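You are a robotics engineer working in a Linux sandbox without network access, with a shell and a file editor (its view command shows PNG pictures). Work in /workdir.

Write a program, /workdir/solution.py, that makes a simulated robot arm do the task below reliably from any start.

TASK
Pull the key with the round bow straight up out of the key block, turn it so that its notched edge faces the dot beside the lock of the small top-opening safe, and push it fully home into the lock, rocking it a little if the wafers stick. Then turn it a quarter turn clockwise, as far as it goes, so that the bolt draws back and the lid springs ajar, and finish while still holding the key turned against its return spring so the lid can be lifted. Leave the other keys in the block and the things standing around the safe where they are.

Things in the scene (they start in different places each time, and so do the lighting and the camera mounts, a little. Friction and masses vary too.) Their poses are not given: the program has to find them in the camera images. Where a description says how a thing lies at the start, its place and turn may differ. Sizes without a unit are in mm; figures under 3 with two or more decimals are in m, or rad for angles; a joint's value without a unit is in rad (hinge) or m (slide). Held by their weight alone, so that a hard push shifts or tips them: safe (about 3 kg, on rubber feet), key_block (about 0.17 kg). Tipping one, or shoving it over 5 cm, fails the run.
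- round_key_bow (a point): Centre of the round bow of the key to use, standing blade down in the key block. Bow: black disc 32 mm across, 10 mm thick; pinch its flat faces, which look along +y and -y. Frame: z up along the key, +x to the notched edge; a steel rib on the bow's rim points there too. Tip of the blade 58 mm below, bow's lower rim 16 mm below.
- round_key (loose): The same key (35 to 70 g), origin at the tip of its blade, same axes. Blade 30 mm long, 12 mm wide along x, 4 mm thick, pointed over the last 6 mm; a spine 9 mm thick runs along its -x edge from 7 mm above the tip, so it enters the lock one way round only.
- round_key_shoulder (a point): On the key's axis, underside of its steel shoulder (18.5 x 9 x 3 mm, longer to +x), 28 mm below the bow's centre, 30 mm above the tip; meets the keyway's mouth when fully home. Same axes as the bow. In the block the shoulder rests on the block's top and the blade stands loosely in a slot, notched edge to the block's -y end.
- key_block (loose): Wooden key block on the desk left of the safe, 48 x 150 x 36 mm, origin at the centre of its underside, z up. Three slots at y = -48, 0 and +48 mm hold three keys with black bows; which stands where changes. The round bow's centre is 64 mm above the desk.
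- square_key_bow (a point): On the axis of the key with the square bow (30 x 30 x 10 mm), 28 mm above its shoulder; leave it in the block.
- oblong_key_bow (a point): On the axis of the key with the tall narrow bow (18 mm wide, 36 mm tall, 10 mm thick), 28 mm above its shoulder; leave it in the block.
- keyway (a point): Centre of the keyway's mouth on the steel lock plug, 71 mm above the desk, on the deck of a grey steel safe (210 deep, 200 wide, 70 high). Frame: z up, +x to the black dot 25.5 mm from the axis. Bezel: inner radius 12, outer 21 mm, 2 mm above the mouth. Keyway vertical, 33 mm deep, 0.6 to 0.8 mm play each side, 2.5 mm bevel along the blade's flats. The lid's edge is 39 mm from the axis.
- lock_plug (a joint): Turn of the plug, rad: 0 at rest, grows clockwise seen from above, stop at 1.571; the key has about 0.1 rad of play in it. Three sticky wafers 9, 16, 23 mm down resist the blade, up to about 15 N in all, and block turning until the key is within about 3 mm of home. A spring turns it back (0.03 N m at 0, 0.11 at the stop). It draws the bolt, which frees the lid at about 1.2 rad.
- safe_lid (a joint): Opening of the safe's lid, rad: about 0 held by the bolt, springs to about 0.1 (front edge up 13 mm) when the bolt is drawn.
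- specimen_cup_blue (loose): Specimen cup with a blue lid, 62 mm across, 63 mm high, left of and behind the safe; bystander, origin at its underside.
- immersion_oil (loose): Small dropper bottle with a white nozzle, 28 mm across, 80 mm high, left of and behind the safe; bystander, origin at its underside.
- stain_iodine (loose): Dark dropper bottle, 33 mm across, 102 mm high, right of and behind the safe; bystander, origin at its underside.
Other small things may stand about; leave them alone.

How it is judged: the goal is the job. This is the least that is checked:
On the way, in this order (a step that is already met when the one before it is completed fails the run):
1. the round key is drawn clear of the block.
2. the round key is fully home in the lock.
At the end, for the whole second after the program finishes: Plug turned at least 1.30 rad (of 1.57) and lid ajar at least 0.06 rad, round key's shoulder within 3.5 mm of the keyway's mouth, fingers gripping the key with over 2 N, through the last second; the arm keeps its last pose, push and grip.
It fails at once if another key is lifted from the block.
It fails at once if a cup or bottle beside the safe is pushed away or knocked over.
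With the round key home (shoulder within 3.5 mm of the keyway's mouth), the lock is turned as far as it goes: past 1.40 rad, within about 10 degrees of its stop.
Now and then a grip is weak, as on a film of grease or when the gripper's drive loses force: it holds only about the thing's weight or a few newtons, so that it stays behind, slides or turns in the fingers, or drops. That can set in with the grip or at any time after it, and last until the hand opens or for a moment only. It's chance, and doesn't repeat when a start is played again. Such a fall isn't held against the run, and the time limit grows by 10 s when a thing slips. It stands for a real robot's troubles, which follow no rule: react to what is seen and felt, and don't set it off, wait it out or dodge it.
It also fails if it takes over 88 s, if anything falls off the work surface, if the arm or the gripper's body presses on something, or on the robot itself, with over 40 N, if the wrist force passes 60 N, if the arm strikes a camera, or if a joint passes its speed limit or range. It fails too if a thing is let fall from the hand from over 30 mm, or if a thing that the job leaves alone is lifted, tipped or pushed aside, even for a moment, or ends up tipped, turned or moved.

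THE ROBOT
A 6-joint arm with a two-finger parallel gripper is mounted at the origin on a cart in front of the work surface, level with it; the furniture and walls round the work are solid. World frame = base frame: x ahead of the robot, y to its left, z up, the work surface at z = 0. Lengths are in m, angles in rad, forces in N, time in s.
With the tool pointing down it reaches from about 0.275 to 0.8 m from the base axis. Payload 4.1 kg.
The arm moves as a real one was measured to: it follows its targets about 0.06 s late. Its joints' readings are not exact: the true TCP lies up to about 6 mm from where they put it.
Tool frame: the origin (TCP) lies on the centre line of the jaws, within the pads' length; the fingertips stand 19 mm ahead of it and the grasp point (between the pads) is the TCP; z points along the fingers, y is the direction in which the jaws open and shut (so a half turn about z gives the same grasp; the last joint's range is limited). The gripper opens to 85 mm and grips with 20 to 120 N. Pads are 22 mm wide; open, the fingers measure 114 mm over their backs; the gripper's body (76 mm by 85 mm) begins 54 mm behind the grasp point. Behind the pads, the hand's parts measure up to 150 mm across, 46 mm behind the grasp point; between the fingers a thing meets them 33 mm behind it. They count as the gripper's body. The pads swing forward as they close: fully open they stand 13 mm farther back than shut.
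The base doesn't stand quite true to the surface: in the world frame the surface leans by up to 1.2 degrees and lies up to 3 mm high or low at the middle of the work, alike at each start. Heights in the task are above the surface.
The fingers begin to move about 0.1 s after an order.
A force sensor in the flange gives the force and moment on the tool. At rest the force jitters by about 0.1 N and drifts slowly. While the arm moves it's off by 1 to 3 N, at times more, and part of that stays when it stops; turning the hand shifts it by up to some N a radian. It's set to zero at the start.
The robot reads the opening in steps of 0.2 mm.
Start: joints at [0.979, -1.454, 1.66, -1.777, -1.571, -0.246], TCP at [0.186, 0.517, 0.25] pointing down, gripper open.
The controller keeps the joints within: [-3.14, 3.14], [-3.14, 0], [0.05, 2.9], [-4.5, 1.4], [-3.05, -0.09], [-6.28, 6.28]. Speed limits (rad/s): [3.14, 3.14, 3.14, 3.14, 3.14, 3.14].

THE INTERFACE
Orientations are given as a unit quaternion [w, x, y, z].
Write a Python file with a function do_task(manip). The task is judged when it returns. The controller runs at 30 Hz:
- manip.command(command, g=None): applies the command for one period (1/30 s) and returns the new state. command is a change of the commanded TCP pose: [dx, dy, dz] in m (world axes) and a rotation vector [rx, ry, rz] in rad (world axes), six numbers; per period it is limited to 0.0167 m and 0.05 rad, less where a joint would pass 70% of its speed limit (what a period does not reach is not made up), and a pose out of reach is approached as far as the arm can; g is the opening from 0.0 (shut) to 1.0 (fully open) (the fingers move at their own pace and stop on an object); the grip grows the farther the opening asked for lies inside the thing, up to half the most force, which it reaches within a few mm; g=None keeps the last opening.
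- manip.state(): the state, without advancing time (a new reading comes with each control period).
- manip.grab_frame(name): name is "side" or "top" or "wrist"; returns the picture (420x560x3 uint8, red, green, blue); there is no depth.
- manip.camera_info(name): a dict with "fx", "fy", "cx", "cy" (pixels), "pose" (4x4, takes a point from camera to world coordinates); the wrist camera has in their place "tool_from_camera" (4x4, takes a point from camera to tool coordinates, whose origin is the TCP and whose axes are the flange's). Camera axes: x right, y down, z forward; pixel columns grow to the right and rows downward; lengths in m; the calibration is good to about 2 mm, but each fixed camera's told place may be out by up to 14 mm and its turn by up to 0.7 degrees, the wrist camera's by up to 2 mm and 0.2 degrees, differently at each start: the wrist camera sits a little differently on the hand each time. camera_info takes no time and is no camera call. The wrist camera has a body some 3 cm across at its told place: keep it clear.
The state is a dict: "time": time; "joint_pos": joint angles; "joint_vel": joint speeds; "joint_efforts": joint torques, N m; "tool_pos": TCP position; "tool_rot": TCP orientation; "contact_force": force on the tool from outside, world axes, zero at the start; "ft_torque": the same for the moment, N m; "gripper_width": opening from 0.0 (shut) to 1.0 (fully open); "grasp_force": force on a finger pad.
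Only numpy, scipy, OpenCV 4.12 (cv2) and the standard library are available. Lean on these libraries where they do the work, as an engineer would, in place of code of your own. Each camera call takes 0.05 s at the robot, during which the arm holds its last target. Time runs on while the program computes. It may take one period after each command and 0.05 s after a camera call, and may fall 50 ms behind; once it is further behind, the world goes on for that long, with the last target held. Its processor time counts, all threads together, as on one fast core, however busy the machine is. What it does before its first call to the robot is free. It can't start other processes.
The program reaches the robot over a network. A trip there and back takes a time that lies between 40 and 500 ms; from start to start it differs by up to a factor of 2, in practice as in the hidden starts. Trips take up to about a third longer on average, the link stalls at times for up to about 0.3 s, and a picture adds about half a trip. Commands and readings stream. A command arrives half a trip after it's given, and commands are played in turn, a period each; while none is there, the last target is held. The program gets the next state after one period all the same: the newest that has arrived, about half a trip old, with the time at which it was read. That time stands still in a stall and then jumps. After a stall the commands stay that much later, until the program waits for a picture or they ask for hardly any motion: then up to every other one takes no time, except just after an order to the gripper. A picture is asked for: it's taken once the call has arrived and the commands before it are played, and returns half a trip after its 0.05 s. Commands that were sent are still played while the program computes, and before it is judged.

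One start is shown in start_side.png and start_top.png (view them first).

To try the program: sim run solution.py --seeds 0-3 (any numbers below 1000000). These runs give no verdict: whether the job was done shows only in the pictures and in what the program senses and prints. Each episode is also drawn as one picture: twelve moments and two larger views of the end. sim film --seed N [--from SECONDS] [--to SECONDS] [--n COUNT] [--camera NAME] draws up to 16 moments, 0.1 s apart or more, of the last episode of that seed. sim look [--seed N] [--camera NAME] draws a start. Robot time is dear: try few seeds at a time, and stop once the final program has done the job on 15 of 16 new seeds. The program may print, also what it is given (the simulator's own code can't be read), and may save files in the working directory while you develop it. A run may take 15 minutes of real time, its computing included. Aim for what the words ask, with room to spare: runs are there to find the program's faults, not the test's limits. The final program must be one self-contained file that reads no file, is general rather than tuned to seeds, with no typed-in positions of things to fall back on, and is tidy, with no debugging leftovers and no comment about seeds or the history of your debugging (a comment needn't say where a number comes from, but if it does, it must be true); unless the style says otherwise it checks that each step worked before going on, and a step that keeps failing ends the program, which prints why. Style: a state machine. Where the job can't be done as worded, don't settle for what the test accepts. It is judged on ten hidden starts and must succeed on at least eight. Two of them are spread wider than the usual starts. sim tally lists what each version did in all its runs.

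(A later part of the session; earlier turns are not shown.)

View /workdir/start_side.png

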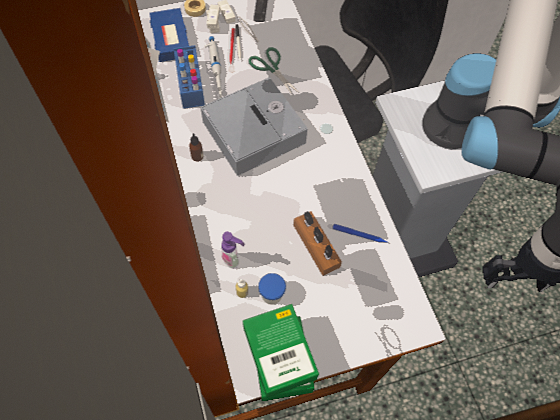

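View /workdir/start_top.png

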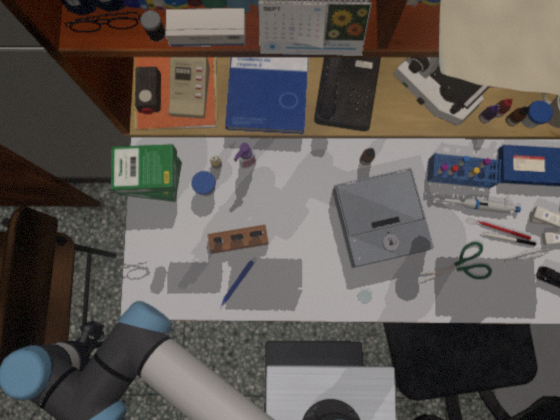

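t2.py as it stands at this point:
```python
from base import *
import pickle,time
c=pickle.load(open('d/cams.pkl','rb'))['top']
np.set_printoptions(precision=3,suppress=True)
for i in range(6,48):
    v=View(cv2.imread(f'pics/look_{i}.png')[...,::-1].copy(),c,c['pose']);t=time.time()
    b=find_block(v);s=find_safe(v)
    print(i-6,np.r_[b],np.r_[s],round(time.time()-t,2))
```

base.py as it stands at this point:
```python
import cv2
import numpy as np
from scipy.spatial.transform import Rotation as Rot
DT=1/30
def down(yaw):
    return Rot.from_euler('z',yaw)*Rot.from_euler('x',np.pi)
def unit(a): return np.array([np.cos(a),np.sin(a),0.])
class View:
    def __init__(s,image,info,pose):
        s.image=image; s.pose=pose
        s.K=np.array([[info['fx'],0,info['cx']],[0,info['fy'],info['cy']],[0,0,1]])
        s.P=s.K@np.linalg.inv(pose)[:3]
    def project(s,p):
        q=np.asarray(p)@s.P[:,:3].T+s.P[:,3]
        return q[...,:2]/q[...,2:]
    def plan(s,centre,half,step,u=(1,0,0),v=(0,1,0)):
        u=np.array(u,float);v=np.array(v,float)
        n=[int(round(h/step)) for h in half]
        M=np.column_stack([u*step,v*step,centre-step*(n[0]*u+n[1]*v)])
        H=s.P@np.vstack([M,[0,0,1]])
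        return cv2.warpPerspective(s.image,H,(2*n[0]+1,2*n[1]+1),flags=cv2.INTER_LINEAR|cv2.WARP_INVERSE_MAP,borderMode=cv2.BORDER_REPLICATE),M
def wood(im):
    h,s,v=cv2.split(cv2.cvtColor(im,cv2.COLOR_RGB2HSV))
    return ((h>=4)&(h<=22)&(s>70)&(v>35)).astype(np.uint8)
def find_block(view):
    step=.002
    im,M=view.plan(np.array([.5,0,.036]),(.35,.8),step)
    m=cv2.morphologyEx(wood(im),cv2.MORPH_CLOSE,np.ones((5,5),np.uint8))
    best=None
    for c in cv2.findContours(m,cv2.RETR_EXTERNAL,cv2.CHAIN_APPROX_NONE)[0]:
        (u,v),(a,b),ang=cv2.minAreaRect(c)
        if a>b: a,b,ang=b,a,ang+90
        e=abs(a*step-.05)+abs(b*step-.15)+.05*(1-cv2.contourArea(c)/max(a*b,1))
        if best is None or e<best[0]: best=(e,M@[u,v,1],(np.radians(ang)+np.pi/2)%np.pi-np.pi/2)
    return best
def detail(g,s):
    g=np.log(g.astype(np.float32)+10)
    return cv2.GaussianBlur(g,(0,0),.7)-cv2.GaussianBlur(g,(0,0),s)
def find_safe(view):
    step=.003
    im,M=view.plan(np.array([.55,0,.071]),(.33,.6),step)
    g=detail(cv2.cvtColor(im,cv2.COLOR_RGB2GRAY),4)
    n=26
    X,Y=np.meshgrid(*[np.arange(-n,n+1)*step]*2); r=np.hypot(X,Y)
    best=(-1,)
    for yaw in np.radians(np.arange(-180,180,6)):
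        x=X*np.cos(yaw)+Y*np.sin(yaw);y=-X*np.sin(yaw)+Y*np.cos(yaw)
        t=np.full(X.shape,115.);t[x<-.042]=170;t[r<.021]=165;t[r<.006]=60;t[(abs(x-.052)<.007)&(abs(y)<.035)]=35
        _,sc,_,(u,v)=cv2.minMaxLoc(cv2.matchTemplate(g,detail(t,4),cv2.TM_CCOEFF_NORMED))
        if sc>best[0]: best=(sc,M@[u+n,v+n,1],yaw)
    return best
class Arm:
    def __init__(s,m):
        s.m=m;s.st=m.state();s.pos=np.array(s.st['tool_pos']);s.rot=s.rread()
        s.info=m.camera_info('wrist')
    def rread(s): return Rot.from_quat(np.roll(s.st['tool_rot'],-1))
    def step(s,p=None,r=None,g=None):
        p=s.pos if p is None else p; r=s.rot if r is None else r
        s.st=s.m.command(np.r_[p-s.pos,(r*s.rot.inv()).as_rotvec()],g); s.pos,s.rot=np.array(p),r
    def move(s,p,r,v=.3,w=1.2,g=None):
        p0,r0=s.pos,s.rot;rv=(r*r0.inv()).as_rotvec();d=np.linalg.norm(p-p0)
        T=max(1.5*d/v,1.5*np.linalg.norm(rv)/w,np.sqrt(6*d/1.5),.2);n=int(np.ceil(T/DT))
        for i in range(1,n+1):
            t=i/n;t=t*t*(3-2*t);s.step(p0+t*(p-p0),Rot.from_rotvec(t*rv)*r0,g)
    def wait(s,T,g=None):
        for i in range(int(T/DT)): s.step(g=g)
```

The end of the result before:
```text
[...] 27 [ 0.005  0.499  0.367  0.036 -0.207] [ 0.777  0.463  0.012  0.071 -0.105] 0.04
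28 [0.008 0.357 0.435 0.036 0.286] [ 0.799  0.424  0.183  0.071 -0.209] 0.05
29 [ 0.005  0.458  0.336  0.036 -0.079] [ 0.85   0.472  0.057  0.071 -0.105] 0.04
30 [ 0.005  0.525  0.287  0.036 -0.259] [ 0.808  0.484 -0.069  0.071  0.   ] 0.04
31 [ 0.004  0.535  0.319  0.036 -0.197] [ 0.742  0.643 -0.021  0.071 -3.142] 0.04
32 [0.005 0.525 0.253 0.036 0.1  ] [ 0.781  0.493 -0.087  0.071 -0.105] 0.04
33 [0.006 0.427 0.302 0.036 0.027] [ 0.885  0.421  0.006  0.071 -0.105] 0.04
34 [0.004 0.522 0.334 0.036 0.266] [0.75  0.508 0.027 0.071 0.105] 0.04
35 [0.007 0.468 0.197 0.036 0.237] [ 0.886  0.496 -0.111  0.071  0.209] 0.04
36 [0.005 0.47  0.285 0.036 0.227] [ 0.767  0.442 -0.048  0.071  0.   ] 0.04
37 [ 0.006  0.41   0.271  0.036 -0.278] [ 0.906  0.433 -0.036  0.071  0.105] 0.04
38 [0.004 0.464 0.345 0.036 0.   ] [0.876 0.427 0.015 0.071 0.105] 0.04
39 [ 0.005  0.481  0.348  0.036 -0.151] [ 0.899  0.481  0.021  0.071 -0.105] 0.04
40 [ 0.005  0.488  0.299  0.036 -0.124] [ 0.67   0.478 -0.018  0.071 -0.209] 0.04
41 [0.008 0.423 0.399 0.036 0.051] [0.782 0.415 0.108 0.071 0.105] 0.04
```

```bash
cd /workdir; python3 - <<'E'
s=open('base.py').read()
a=s.index('def find_safe');b=s.index('class Arm')
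s=s[:a]+'''def match(g,t):
    n=t.shape[0]//2
    return cv2.matchTemplate(cv2.copyMakeBorder(g,n,n,n,n,cv2.BORDER_REPLICATE),cv2.GaussianBlur(t.astype(np.float32),(0,0),1),cv2.TM_CCOEFF_NORMED)
def find_safe(view):
    step=.002
    im,M=view.plan(np.array([.55,0,.071]),(.3,.55),step)
    g=np.log(im.max(2).astype(np.float32)+10)
    X,Y=np.meshgrid(*[np.arange(-14,15)*step]*2); r=np.hypot(X,Y)
    ring=match(g,(r<.021)*1.-(r<.006)*2.5)
    peaks=np.argwhere((ring==cv2.dilate(ring,np.ones((9,9))))&(ring>.25))
    x,y=np.meshgrid(np.arange(.034,.074,step),np.arange(-.05,.051,step))
    bar=cv2.GaussianBlur(-1.*((abs(x-.052)<.007)&(abs(y)<.035)),(0,0),1).ravel()
    yaws=np.radians(np.arange(-180,180,4));c,s=np.cos(yaws)[:,None],np.sin(yaws)[:,None]
    du=((c*x.ravel()-s*y.ravel())/step).astype(np.float32);dv=((s*x.ravel()+c*y.ravel())/step).astype(np.float32)
    res=[]
    for v,u in peaks.tolist():
        sm=cv2.remap(g,du+u,dv+v,cv2.INTER_LINEAR,borderMode=cv2.BORDER_REPLICATE)
        sc=cv2.matchTemplate(sm,bar[None].astype(np.float32),cv2.TM_CCOEFF_NORMED).ravel()
        res.append((sc.max()**2*ring[v,u],M@[u,v,1],yaws[sc.argmax()],sc.max()))
    res.sort(key=lambda r:-r[0])
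    return res[0]+(res[1][0],len(res))
'''+s[b:]
open('base.py','w').write(s)
E
python3 t2.py | cut -d']' -f2-
```

```text
 [  0.712   0.492   0.028   0.071  -0.279   0.924   0.196 201.   ] 0.34
 [  0.7     0.524  -0.014   0.071   0.209   0.896   0.231 214.   ] 0.32
 [  0.734   0.488   0.03    0.071  -0.209   0.952   0.145 221.   ] 0.33
 [  0.78    0.474   0.018   0.071   0.07    0.943   0.272 205.   ] 0.31
 [  0.592   0.432   0.02    0.071  -0.209   0.955   0.365 227.   ] 0.34
 [  0.836   0.442   0.132   0.071  -0.07    0.973   0.293 208.   ] 0.3
 [  0.793   0.46   -0.03    0.071  -0.07    0.976   0.285 225.   ] 0.34
 [  0.579   0.516   0.07    0.071  -0.14    0.926   0.34  217.   ] 0.35
 [  0.821   0.458   0.022   0.071   0.14    0.964   0.28  222.   ] 0.31
 [  0.754   0.51    0.016   0.071   0.14    0.949   0.263 222.   ] 0.36
 [  0.853   0.484  -0.06    0.071  -0.14    0.979   0.215 215.   ] 0.31
 [  0.343   0.446   0.05    0.071  -0.279   0.901   0.16  229.   ] 0.32
 [  0.775   0.518  -0.042   0.071  -0.209   0.966   0.309 206.   ] 0.31
 [  0.837   0.52    0.092   0.071  -0.07    0.964   0.262 201.   ] 0.3
 [  0.794   0.516  -0.05    0.071   0.209   0.95    0.203 203.   ] 0.31
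 [  0.859   0.516  -0.068   0.071  -0.209   0.984   0.341 214.   ] 0.33
 [  0.782   0.478   0.048   0.071  -0.07    0.976   0.259 239.   ] 0.4
 [  0.761   0.452   0.03    0.071  -0.07    0.956   0.29  217.   ] 0.34
 [  0.762   0.452   0.056   0.071  -0.209   0.959   0.202 216.   ] 0.31
 [  0.824   0.524   0.076   0.071  -0.209   0.972   0.243 206.   ] 0.31
 [  0.762   0.436   0.098   0.071   0.07    0.924   0.152 209.   ] 0.3
 [  0.623   0.488   0.048   0.071  -0.209   0.971   0.231 217.   ] 0.35
 [  0.818   0.448   0.034   0.071   0.07    0.977   0.299 219.   ] 0.32
 [  0.832   0.444  -0.032   0.071  -0.209   0.962   0.163 228.   ] 0.37
 [  0.775   0.486  -0.042   0.071   0.      0.953   0.364 224.   ] 0.35
 [  0.668   0.524   0.016   0.071  -0.07    0.929   0.222 245.   ] 0.36
 [  0.857   0.502  -0.076   0.071   0.14    0.975   0.183 224.   ] 0.3
 [  0.806   0.464   0.012   0.071  -0.14    0.96    0.261 228.   ] 0.36
 [  0.911   0.426   0.184   0.071  -0.209   0.988   0.212 215.   ] 0.35
 [  0.813   0.47    0.056   0.071  -0.14    0.961   0.261 209.   ] 0.33
 [  0.802   0.482  -0.072   0.071   0.07    0.962   0.317 226.   ] 0.37
 [  0.785   0.54   -0.022   0.071   0.      0.971   0.211 232.   ] 0.35
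 [  0.566   0.494  -0.088   0.071  -0.07    0.963   0.352 221.   ] 0.32
 [  0.528   0.42    0.006   0.071  -0.14    0.962   0.287 236.   ] 0.33
 [  0.772   0.508   0.028   0.071   0.07    0.941   0.232 220.   ] 0.32
 [  0.669   0.496  -0.114   0.071   0.209   0.937   0.237 206.   ] 0.31
 [  0.769   0.442  -0.046   0.071  -0.07    0.954   0.283 243.   ] 0.33
 [  0.462   0.432  -0.036   0.071   0.07    0.951   0.288 220.   ] 0.32
 [  0.7     0.426   0.018   0.071   0.07    0.962   0.239 229.   ] 0.32
 [  0.836   0.48    0.018   0.071  -0.07    0.976   0.228 217.   ] 0.31
 [  0.85    0.48   -0.018   0.071  -0.279   0.974   0.25  207.   ] 0.32
 [  0.89    0.416   0.108   0.071   0.14    0.983   0.227 226.   ] 0.35
```

```bash
cd /workdir; cat base.py > ex1.py; cat >> ex1.py <<'E'
import pickle,glob
def do_task(m):
    np.set_printoptions(precision=4,suppress=True)
    a=Arm(m);rec={}
    c=m.camera_info('top');v=View(m.grab_frame('top'),c,c['pose'])
    _,B,by=find_block(v);_,L,ly,*_=find_safe(v)
    rec['B']=(B,by);rec['L']=(L,ly);rec['info']=a.info;rec['v']=[]
    def snap(n):
        a.wait(.3);im=m.grab_frame('wrist');a.st=m.state()
        print(n,a.st['time'],(a.st['tool_pos']-a.pos)*1e3,(a.rread()*a.rot.inv()).as_rotvec(),a.st['contact_force'],a.st['ft_torque'],a.st['gripper_width'])
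        rec['v'].append((n,im,a.st))
    z=np.array([0,0,1.])
    a.move(B+.11*z,down(by+np.pi/2),g=.5);snap('b1')
    a.move(B+.075*z,down(by+np.pi/2));snap('b2')
    a.move(B+.09*z-.06*unit(by),down(by+np.pi)*Rot.from_euler('y',-.5));snap('b3')
    a.move(L+.1*z,down(ly+np.pi));snap('l1')
    a.move(L+.035*z,down(ly+np.pi));snap('l2')
    a.move(L+.035*z,down(ly+np.pi/2));snap('l3')
    pickle.dump(rec,open('/workdir/d/ex%d.pkl'%len(glob.glob('/workdir/d/ex*')),'wb'))
E
sim run ex1.py --seeds 11; sim run ex1.py --seeds 3; cat > show.py <<'E'
import pickle,cv2,numpy as np,sys
im=[v[1][...,::-1] for f in sys.argv[1:] for v in pickle.load(open(f,'rb'))['v']]
while len(im)%3: im.append(im[0]*0)
cv2.imwrite('m.png',np.vstack([np.hstack(im[i:i+3]) for i in range(0,len(im),3)]))
E
python3 show.py d/ex0.pkl d/ex1.pkl
```

View /workdir/m.png

```text
seed 11: ran (15.77 s, 0.21 s of it while the program computed)
  peaks (forces smoothed over 0.04 s; joint_speed as a share of its limit): {'wrist_N': 3.02, 'joint_speed': 0.38}
  printed:
    b1 2.8583 [ 0.005  -0.0223 -0.0098] [-0.0001 -0.      0.    ] [-0.0138 -0.1499  0.3894] [ 0.0054 -0.0009  0.0049] 0.5000702576112412
    b2 4.4 [ 0.0054 -0.0296 -0.0152] [-0.0001  0.     -0.    ] [0.3334 0.0213 0.4178] [ 0.023   0.0198 -0.0051] 0.5000702576112412
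    b3 7.4167 [-0.0014 -0.0493 -0.057 ] [-0.0001  0.     -0.    ] [0.4238 2.1264 0.3398] [ 0.1894  0.7581 -0.0171] 0.5000702576112412
    l1 10.1 [ 0.012 -0.034 -0.003] [-0.     -0.0001 -0.    ] [1.964  2.2191 0.5329] [-0.025   0.0074 -0.0457] 0.5000702576112412
    l2 11.4333 [ 0.0234 -0.0354 -0.0045] [-0.     -0.0001 -0.    ] [2.0746 1.4227 0.4778] [ 0.0113  0.0326 -0.0203] 0.5000702576112412
    l3 14.3083 [ 0.0109 -0.0239 -0.0162] [-0.0001 -0.      0.    ] [ 0.0858  0.0446 -0.0658] [-0.0097  0.0019  0.004 ] 0.5000702576112412
seed 11 drawn, picture: /workdir/pics/film_2_11.png
1 run
seed 3: ran (14.18 s, 0.25 s of it while the program computed)
  peaks (forces smoothed over 0.04 s; joint_speed as a share of its limit): {'wrist_N': 3.24, 'joint_speed': 0.38}
  printed:
    b1 2.7 [ 0.0386 -0.0031  0.0121] [ 0.     -0.0001 -0.0001] [-0.6753  0.0612 -0.4941] [-0.0036  0.0013  0.0148] 0.5000702576112412
    b2 3.7167 [ 0.0207 -0.0256  0.0017] [-0. -0. -0.] [-0.3725 -0.0559 -0.1672] [0.0072 0.0207 0.0073] 0.5000702576112412
    b3 6.4667 [ 0.0127 -0.0136  0.0035] [ 0. -0.  0.] [-1.6379  0.1001 -0.8447] [0.1592 0.7829 0.0005] 0.5000702576112412
    l1 9.0167 [ 0.0057 -0.0002 -0.015 ] [ 0.0001  0.     -0.    ] [-2.1976 -0.3304 -0.5273] [-0.0082  0.0125 -0.0102] 0.5000702576112412
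    l2 10.1333 [ 0.0066 -0.0025  0.0036] [0. 0. 0.] [-2.396  -0.668   0.1265] [0.0036 0.0284 0.0126] 0.5000702576112412
    l3 12.7833 [ 0.0029 -0.0143 -0.0094] [ 0. -0. -0.] [-0.6641 -0.0448 -0.2383] [-0.0231 -0.0021  0.0044] 0.5000702576112412
seed 3 drawn, picture: /workdir/pics/film_3_3.png
1 run
```

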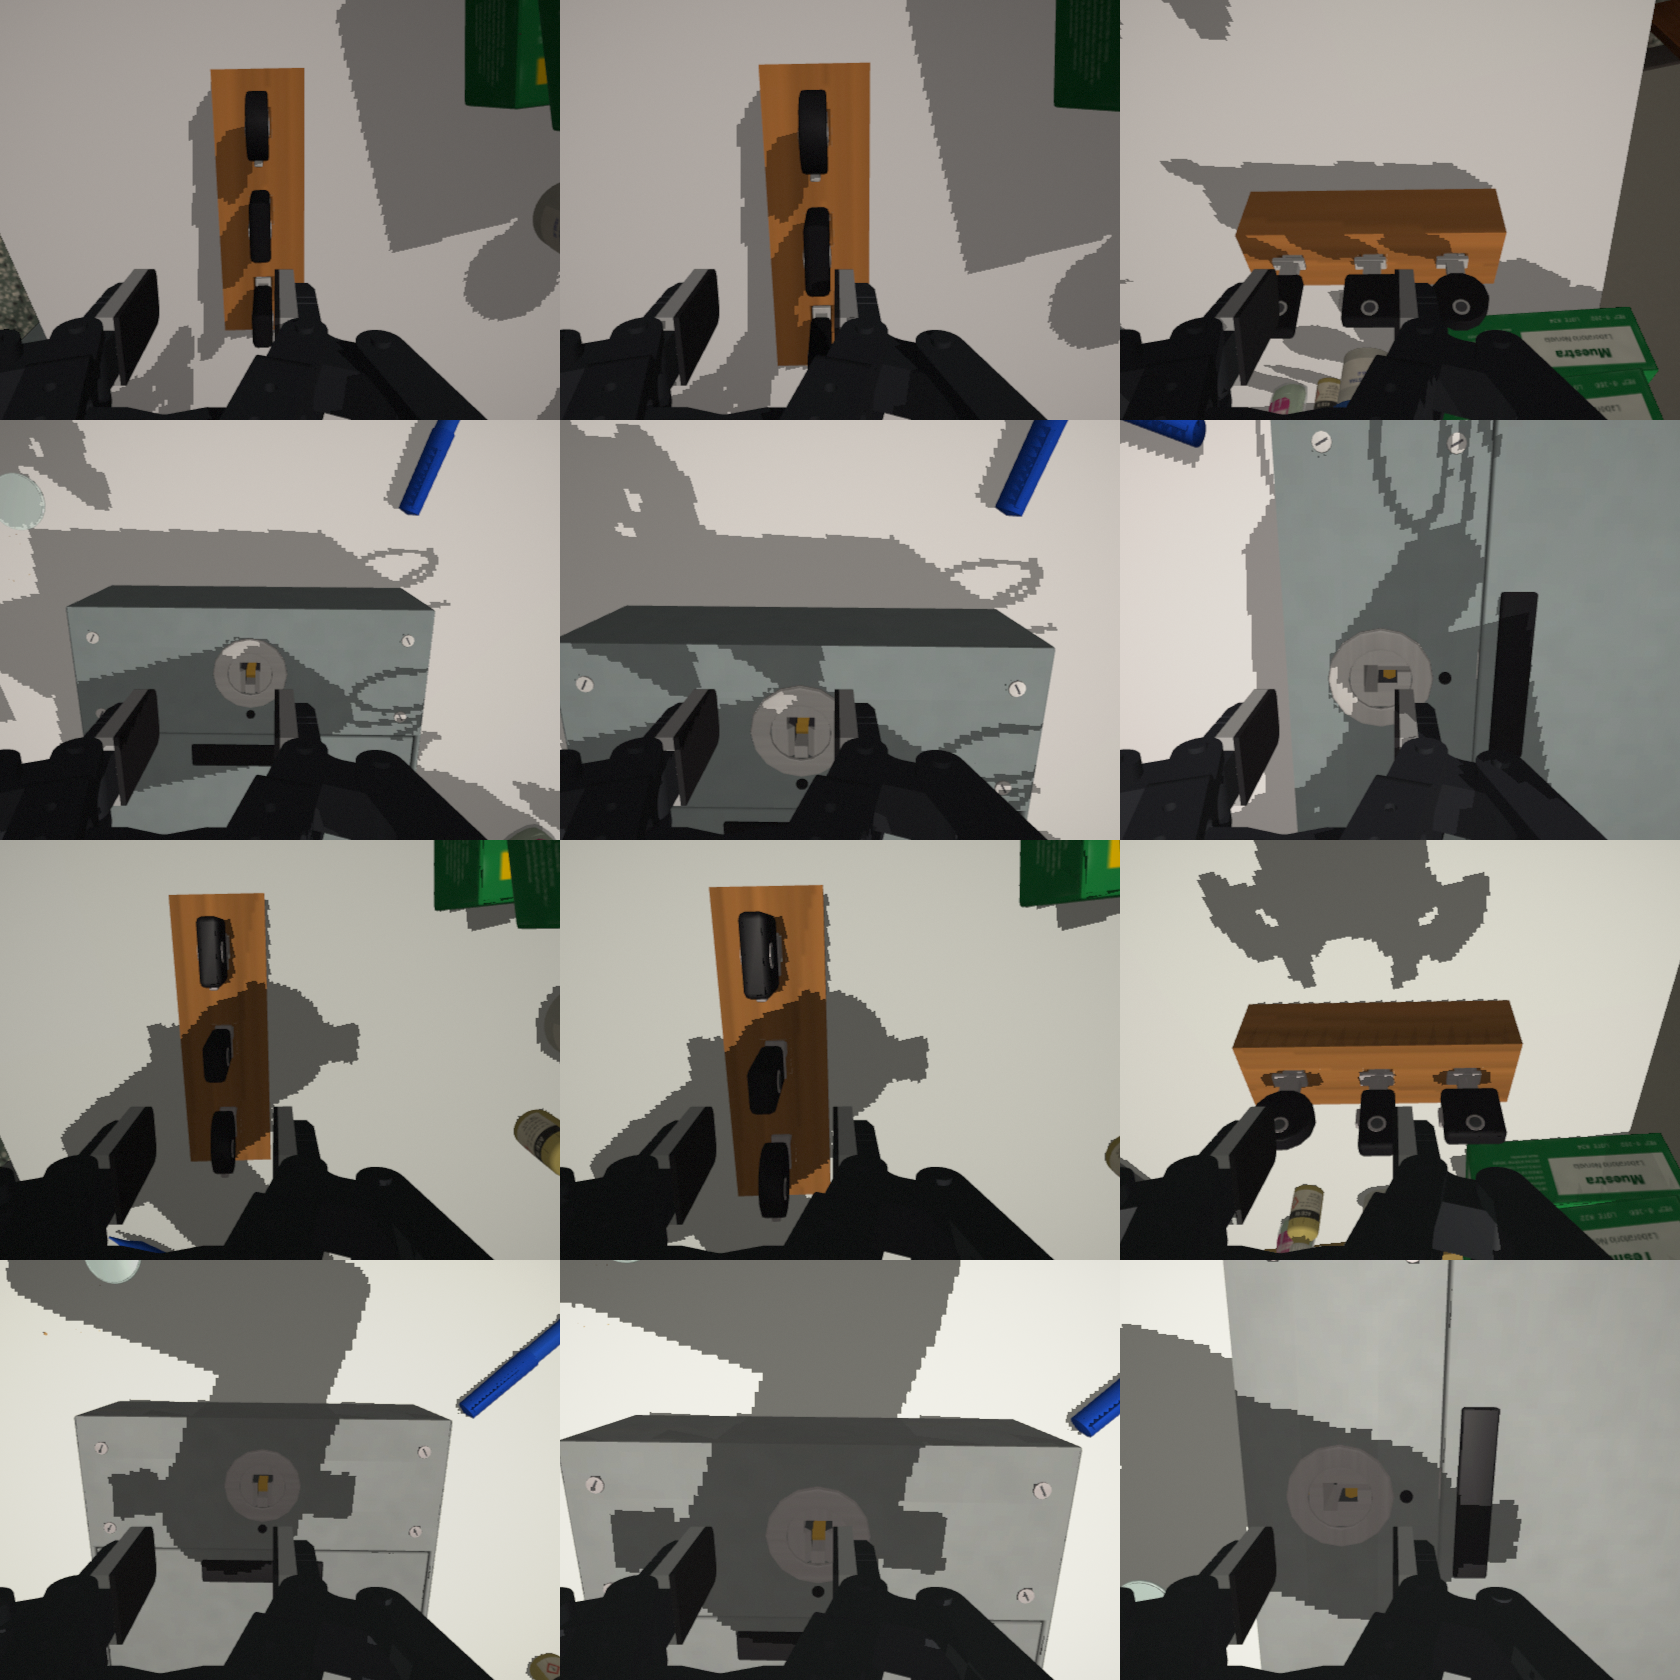

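```bash
cd /workdir; cat > ld.py <<'E'
from base import *
import pickle
def load(f):
    r=pickle.load(open(f,'rb'));V={}
    for n,im,st in r['v']:
        T=np.eye(4);T[:3,:3]=Rot.from_quat(np.roll(st['tool_rot'],-1)).as_matrix();T[:3,3]=st['tool_pos']
        V[n]=View(im,r['info'],T@r['info']['tool_from_camera']);V[n].tool=T
    return r,V
E
cat > t3.py <<'E'
from ld import *
rows=[]
for f in 0,1:
    r,V=load(f'd/ex{f}.pkl');L,ly=r['L'];row=[];print(r['info'])
    for n in 'l1','l3':
        im,M=V[n].plan(L,(.04,.04),.0002,unit(ly),unit(ly+np.pi/2))
        g=cv2.GaussianBlur(im.astype(np.float32),(0,0),1.5);ch=np.log(g[...,0]+1)-np.log(g[...,1]+1)
        row+=[im[:400,:400,::-1],cv2.cvtColor(np.clip(128+ch*800,0,255).astype(np.uint8),8)[:400,:400]]
    rows.append(np.hstack(row))
    y=230-f*20
    rows.append(cv2.resize((255*(V['b3'].image[y:y+110,90:410,::-1]/255)**.6).astype(np.uint8),None,fx=5,fy=5,interpolation=cv2.INTER_CUBIC))
cv2.imwrite('m.png',np.vstack(rows))
E
python3 t3.py
```

View /workdir/m.png

```text
{'fx': 422.6645376140227, 'fy': 422.6645376140227, 'cx': 274.022782528259, 'cy': 212.29838756376682, 'tool_from_camera': array([[-1.74893642e-04, -9.62869079e-01, -2.69968712e-01,
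         7.01327433e-02],
       [ 9.99999591e-01,  7.11204396e-05, -9.01486845e-04,
         2.09418599e-02],
       [ 8.87214101e-04, -2.69968760e-01,  9.62868673e-01,
        -1.22978461e-01],
       [ 0.00000000e+00,  0.00000000e+00,  0.00000000e+00,
         1.00000000e+00]])}
{'fx': 422.6645376140227, 'fy': 422.6645376140227, 'cx': 274.022782528259, 'cy': 212.29838756376682, 'tool_from_camera': array([[-1.74893642e-04, -9.62869079e-01, -2.69968712e-01,
         7.01332199e-02],
       [ 9.99999591e-01,  7.11204396e-05, -9.01486845e-04,
         2.09449786e-02],
       [ 8.87214101e-04, -2.69968760e-01,  9.62868673e-01,
        -1.22974406e-01],
       [ 0.00000000e+00,  0.00000000e+00,  0.00000000e+00,
         1.00000000e+00]])}
```

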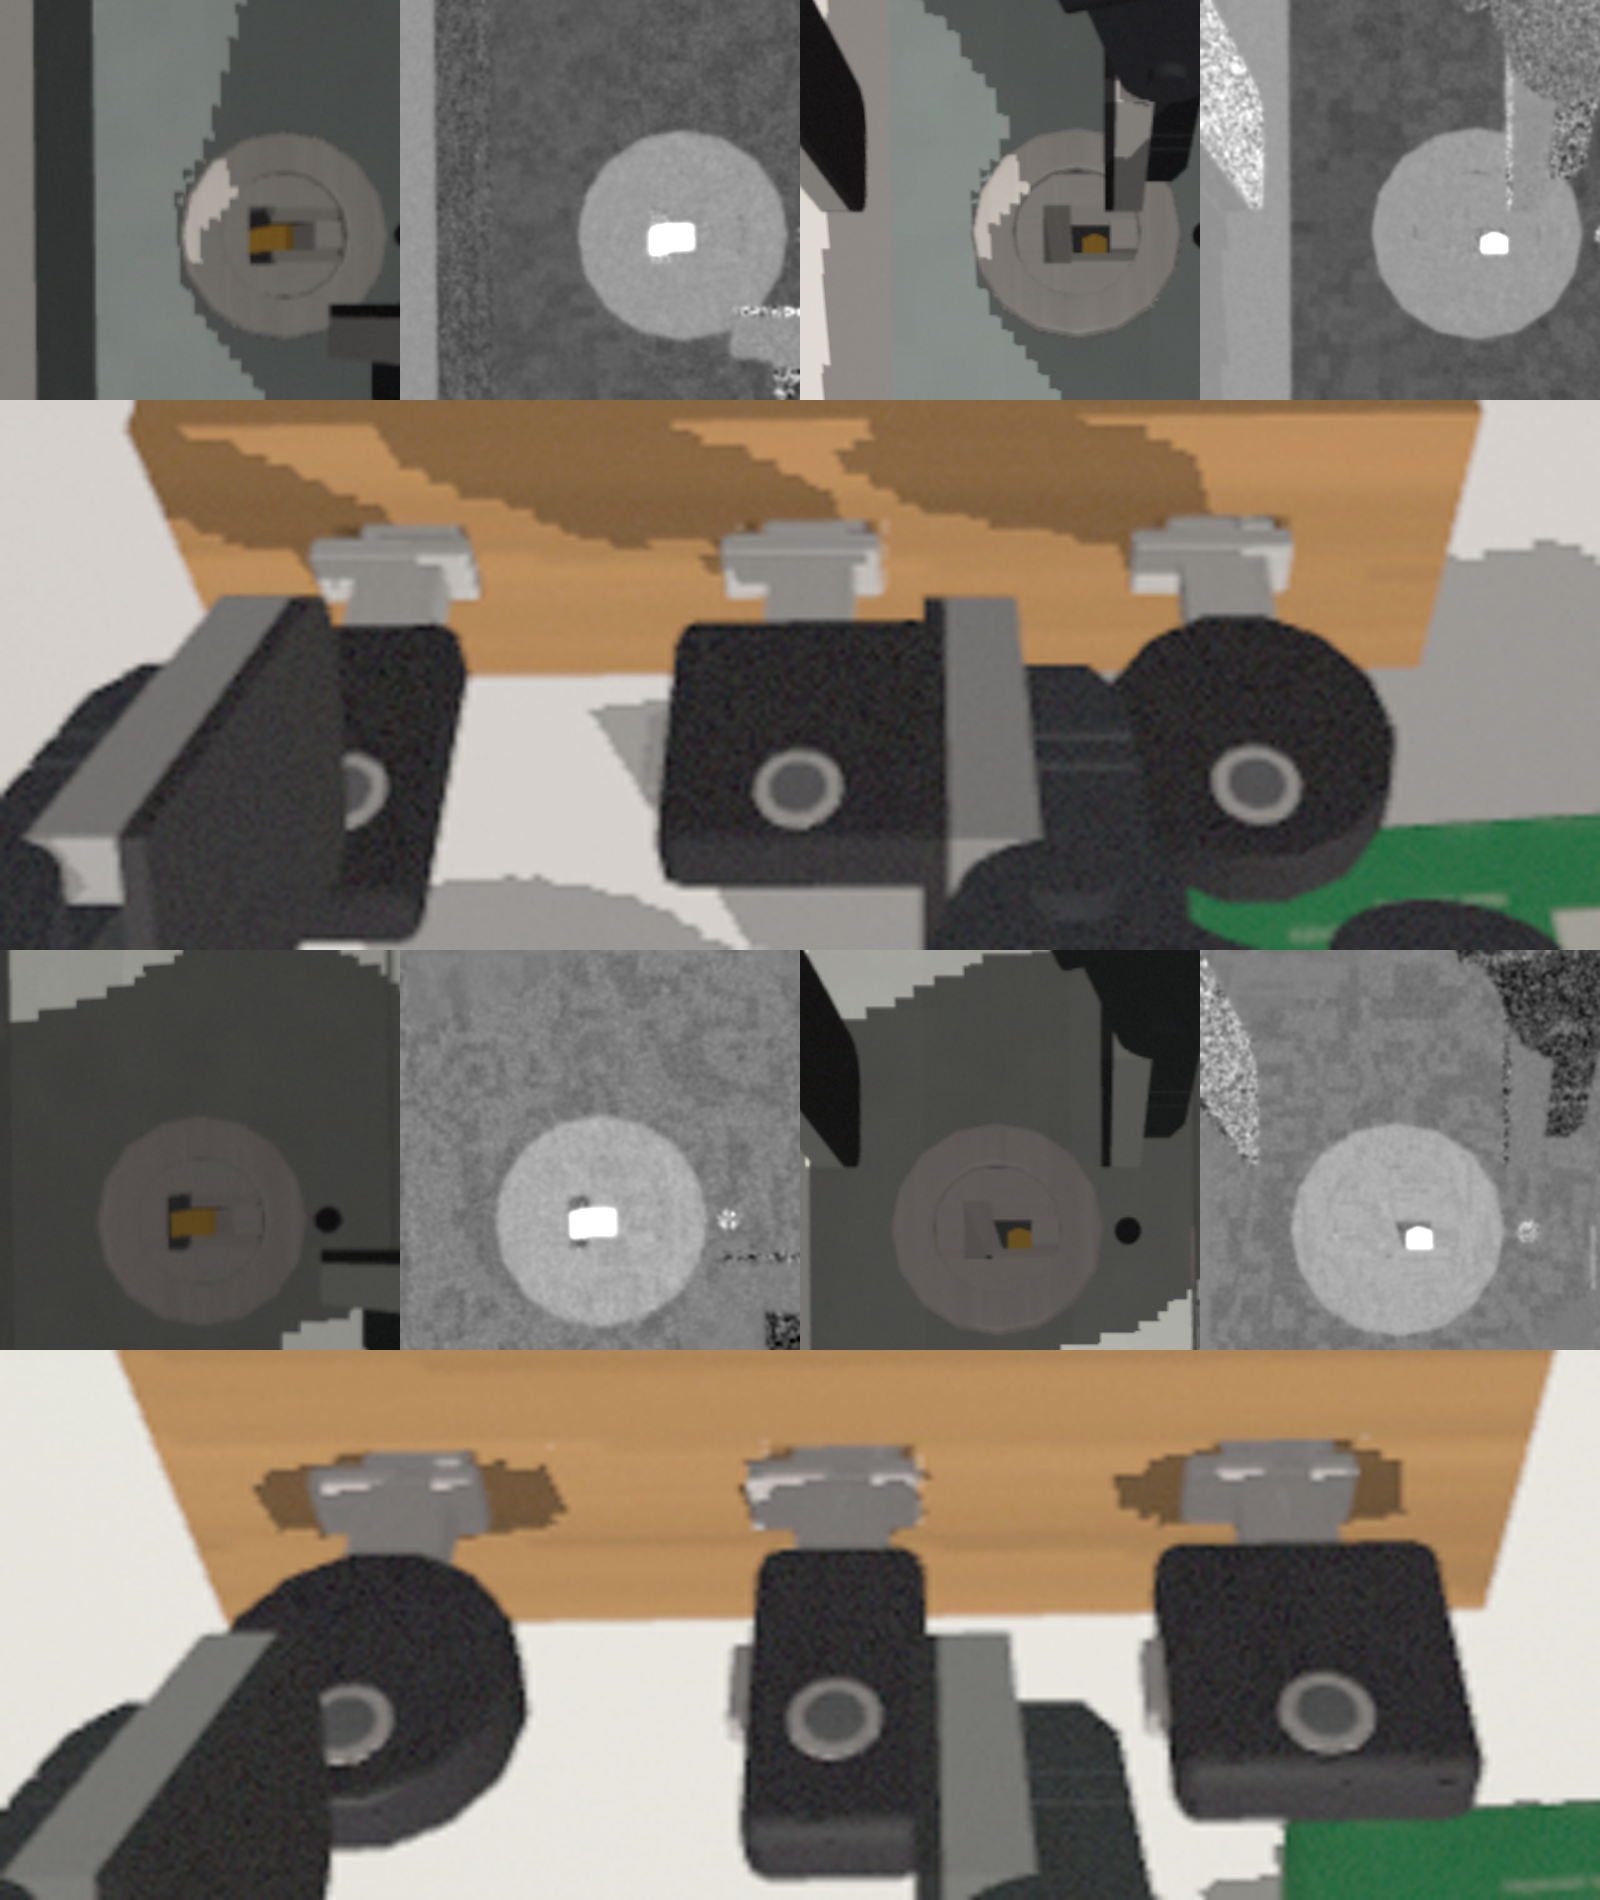

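```bash
cd /workdir; cat > vis.py <<'E'
"""Take the round key from its block, put it into the safe's lock and hold it turned."""
import itertools

import cv2
import numpy as np
from scipy.optimize import least_squares
from scipy.spatial.transform import Rotation as Rot

MM = 1e-3
DT = 1 / 30
X, Y, Z = np.eye(3)

BLOCK_HEIGHT = 36 * MM
SLOTS = (-48 * MM, 0.0, 48 * MM)
BOW_RISE = 28 * MM          # centre of the bow above the shoulder
BLADE = 30 * MM             # shoulder above the tip
MOUTH_HEIGHT = 71 * MM
BEZEL_RADIUS = 21 * MM
DOT = np.array([25.5, 0, -0.5]) * MM
FULL_OPENING = 85 * MM


class StepFailed(Exception):
    """A step's check did not pass."""


# ---------------------------------------------------------------- geometry

def frame(origin, rot=Rot.identity()):
    pose = np.eye(4)
    pose[:3, :3], pose[:3, 3] = rot.as_matrix(), origin
    return pose


def place(pose, points):
    return np.asarray(points) @ pose[:3, :3].T + pose[:3, 3]


def spin(yaw):
    return Rot.from_rotvec(yaw * Z)


def turn_of(pose):
    return Rot.from_matrix(pose[:3, :3])


def box(xs, ys, zs):
    """Corners of a box whose extents are given in mm."""
    return np.array(list(itertools.product(xs, ys, zs))) * MM


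def cylinder(radius, ends):
    """Points on the rims of a cylinder along z whose sizes are given in mm."""
    angles = np.linspace(0, 2 * np.pi, 48, endpoint=False)
    return np.array([(radius * np.cos(a), radius * np.sin(a), z) for a in angles for z in ends]) * MM


BLOCK = box((-24, 24), (-75, 75), (-36, 0))             # about the centre of its top
BEZEL = cylinder(21, (-1, 2))                           # about the keyway's mouth
ROUND_BOW = cylinder(16, (-5, 5))[:, [0, 2, 1]]         # bows about their centres
BOWS = (ROUND_BOW, box((-15, 15), (-5, 5), (-15, 15)), box((-9, 9), (-5, 5), (-16, 20)))


# ---------------------------------------------------------------- vision

class View:
    """A picture and the pose of the camera that took it."""

    def __init__(self, image, info, pose):
        self.image, self.pose = image, pose
        self.lens = np.array([[info["fx"], 0, info["cx"]], [0, info["fy"], info["cy"]], [0, 0, 1]])

    def project(self, points, shift=0.0):
        """Pixels of world points, for the camera moved by `shift` along its own axes."""
        rays = ((points - self.pose[:3, 3]) @ self.pose[:3, :3] - shift) @ self.lens.T
        return rays[..., :2] / rays[..., 2:]

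    def rectify(self, picture, plane, half_size, step):
        """Resample onto the xy plane of a frame; also returns the map from (u, v, 1) to world."""
        nu, nv = (round(h / step) for h in half_size)
        to_world = plane @ [[step, 0, -nu * step], [0, step, -nv * step], [0, 0, 0], [0, 0, 1]]
        warp = self.lens @ np.linalg.inv(self.pose)[:3] @ to_world
        flat = cv2.warpPerspective(picture, warp, (2 * nu + 1, 2 * nv + 1), borderMode=cv2.BORDER_REPLICATE,
                                   flags=cv2.INTER_LINEAR | cv2.WARP_INVERSE_MAP)
        return flat, to_world[:3]

    def silhouette(self, points):
        mask = np.zeros(self.image.shape[:2], np.float32)
        hull = cv2.convexHull(np.round(self.project(points) * 16).astype(np.int32))
        return cv2.fillConvexPoly(mask, hull, 1.0, shift=4)


def blur(picture, sigma):
    return cv2.GaussianBlur(picture.astype(np.float32), (0, 0), sigma)


def sample(picture, pixels):
    return cv2.remap(picture, pixels.astype(np.float32), None, cv2.INTER_LINEAR, borderMode=cv2.BORDER_REPLICATE)


def lightness(image):
    return np.log(image.max(axis=2).astype(np.float32) + 10)


def redness(image):
    """Hardly changed by shadows; the lock's steel is redder than the safe's paint."""
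    smooth = blur(image, 0.8) + 2
    return np.log(smooth[..., 0] / smooth[..., 1])


def woodness(image):
    """1 on orange-brown wood, lit or shaded, and 0 on grey, black, green and blue."""
    red, green, blue = cv2.split(blur(image, 0.6))
    return np.clip(np.minimum(red - green, 1.5 * (green - blue)) / (red + 20) * 6 - 0.35, 0, 1)


def radii(half, step):
    axis = np.arange(-round(half / step), round(half / step) + 1) * step
    return np.hypot(*np.meshgrid(axis, axis))


def match(picture, template):
    """Normalised correlation with a square template centred on each pixel."""
    padded = np.pad(picture, len(template) // 2, mode="edge")
    return cv2.matchTemplate(padded, blur(template, 1), cv2.TM_CCOEFF_NORMED)


def find_outline(view, picture, solid, pose, reach, shift):
    """Look along a convex solid's outline for where `picture` falls off outwards.

    Returns the points of the solid, their outward normals and the pixels found for them.
    """
    pixels = view.project(place(pose, solid), shift)
    hull = cv2.convexHull(pixels.astype(np.float32), returnPoints=False).ravel()
    points, normals = [], []
    for a, b in zip(hull, np.roll(hull, -1)):
        du, dv = pixels[b] - pixels[a]
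        length = np.hypot(du, dv)
        count = int(np.clip(length / 5, 1, 60))
        points.extend(solid[a] + np.outer((np.arange(count) + 0.5) / count, solid[b] - solid[a]))
        normals.extend([(dv / length, -du / length)] * count)
    points, normals = np.array(points), np.array(normals)
    start = view.project(place(pose, points), shift)
    offsets = np.arange(-reach - 1, reach + 1.01, 0.25)
    profiles = sample(picture, start[:, None] + offsets[:, None] * normals[:, None])
    drops = cv2.GaussianBlur(profiles[:, :-8] - profiles[:, 8:], (9, 1), 2)
    found = start + offsets[4:-4][drops.argmax(axis=1), None] * normals
    strength = drops.max(axis=1)
    keep = strength >= 0.3 * np.percentile(strength, 70)
    return points[keep], normals[keep], found[keep]


def fit_outline(views, pictures, solid, model, spread, reaches):
    """Fit model(p) -> (pose of the solid, camera shift) to its outline in the pictures.

    `spread` is how far each parameter is expected to lie from zero. Returns the fitted
    pose and shift, and the share of the outline that agrees with them in the worst view.
    """
    def misses(p):
        pose, shift = model(p * spread)
        return [np.sum((view.project(place(pose, points), shift) - found) * normals, axis=1)
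                for view, (points, normals, found) in zip(views, outlines)]

    p = np.zeros(len(spread))
    for reach in reaches:
        pose, shift = model(p * spread)
        outlines = [find_outline(view, picture, solid, pose, reach, shift) for view, picture in zip(views, pictures)]
        p = least_squares(lambda q: np.concatenate(misses(q) + [q]), p, loss="cauchy",
                          f_scale=max(0.5, reach / 6), max_nfev=15).x
    agreement = min(np.sum(np.abs(miss) < 1.2) / max(len(miss), 1) for miss in misses(p))
    return *model(p * spread), agreement
E
cat > ld.py <<'E'
from vis import *
import pickle
np.set_printoptions(precision=3,suppress=True,linewidth=200)
def tool(st): return frame(st['tool_pos'],Rot.from_quat(np.roll(st['tool_rot'],-1)))
def load(f):
    r=pickle.load(open(f,'rb'));V={}
    for n,im,st in r['v']:
        V[n]=View(im,r['info'],tool(st)@r['info']['tool_from_camera'])
    return r,V
def draw(v,solids,shift=0,k=2):
    im=cv2.resize(v.image[...,::-1],None,fx=k,fy=k,interpolation=cv2.INTER_CUBIC)
    for s in solids:
        h=cv2.convexHull(np.round(((v.project(s,shift)+.5)*k-.5)*16).astype(np.int32));cv2.polylines(im,[h],True,(0,255,0),1,cv2.LINE_AA,4)
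    return im
E
cat > t4.py <<'E'
from ld import *
import time
out=[]
for f in 0,1:
    r,V=load(f'd/ex{f}.pkl');L,ly=r['L'];B,by=r['B']
    vs=[V[n] for n in('l1','l2','l3')];t=time.time()
    T,sh,ag=fit_outline(vs,[np.minimum(redness(v.image),.1) for v in vs],BEZEL,lambda p:(frame(L+[[.016,.007,0],[0,.005,0]][f]+p[:3],spin(ly)),np.r_[p[3:],0]),[.02,.02,.005,.002,.002],(12,6,3))
    print(T[:3,3]*1e3,sh*1e3,ag,time.time()-t)
    vs=[V[n] for n in('b1','b2','b3')];t=time.time()
    T,sh,ag=fit_outline(vs,[woodness(v.image) for v in vs],BLOCK,lambda p:(frame(B+p[:3],Rot.from_rotvec(p[3:6])*spin(by)),np.r_[p[6:],0]),[.02,.02,.005,.02,.02,.1,.002,.002],(45,25,12,6,3))
    print(T[:3,3]*1e3,T[:3,2],sh*1e3,ag,time.time()-t)
    out.append(np.hstack([draw(v,[place(T,BLOCK)]+[place(T@frame([0,s,BOW_RISE],spin(-np.pi/2)),ROUND_BOW) for s in SLOTS],sh)[50:800,150:900] for v in vs[1:]]))
cv2.imwrite('m.png',np.vstack(out))
E
python3 t4.py
```

View /workdir/m.png

```text
[451.195  44.035  67.336] [ 0.754 -1.888  0.   ] 0.6511627906976745 0.039769649505615234
[434.089 384.307  39.091] [ 0.189 -0.042  0.981] [ 1.831 -1.465  0.   ] 0.7419354838709677 0.10281705856323242
[445.128   7.578  67.88 ] [-4.19  -5.153  0.   ] 0.3488372093023256 0.05810070037841797
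[429.427 368.398  42.526] [ 0.015 -0.003  1.   ] [1.362 1.484 0.   ] 0.987012987012987 0.0837099552154541
```

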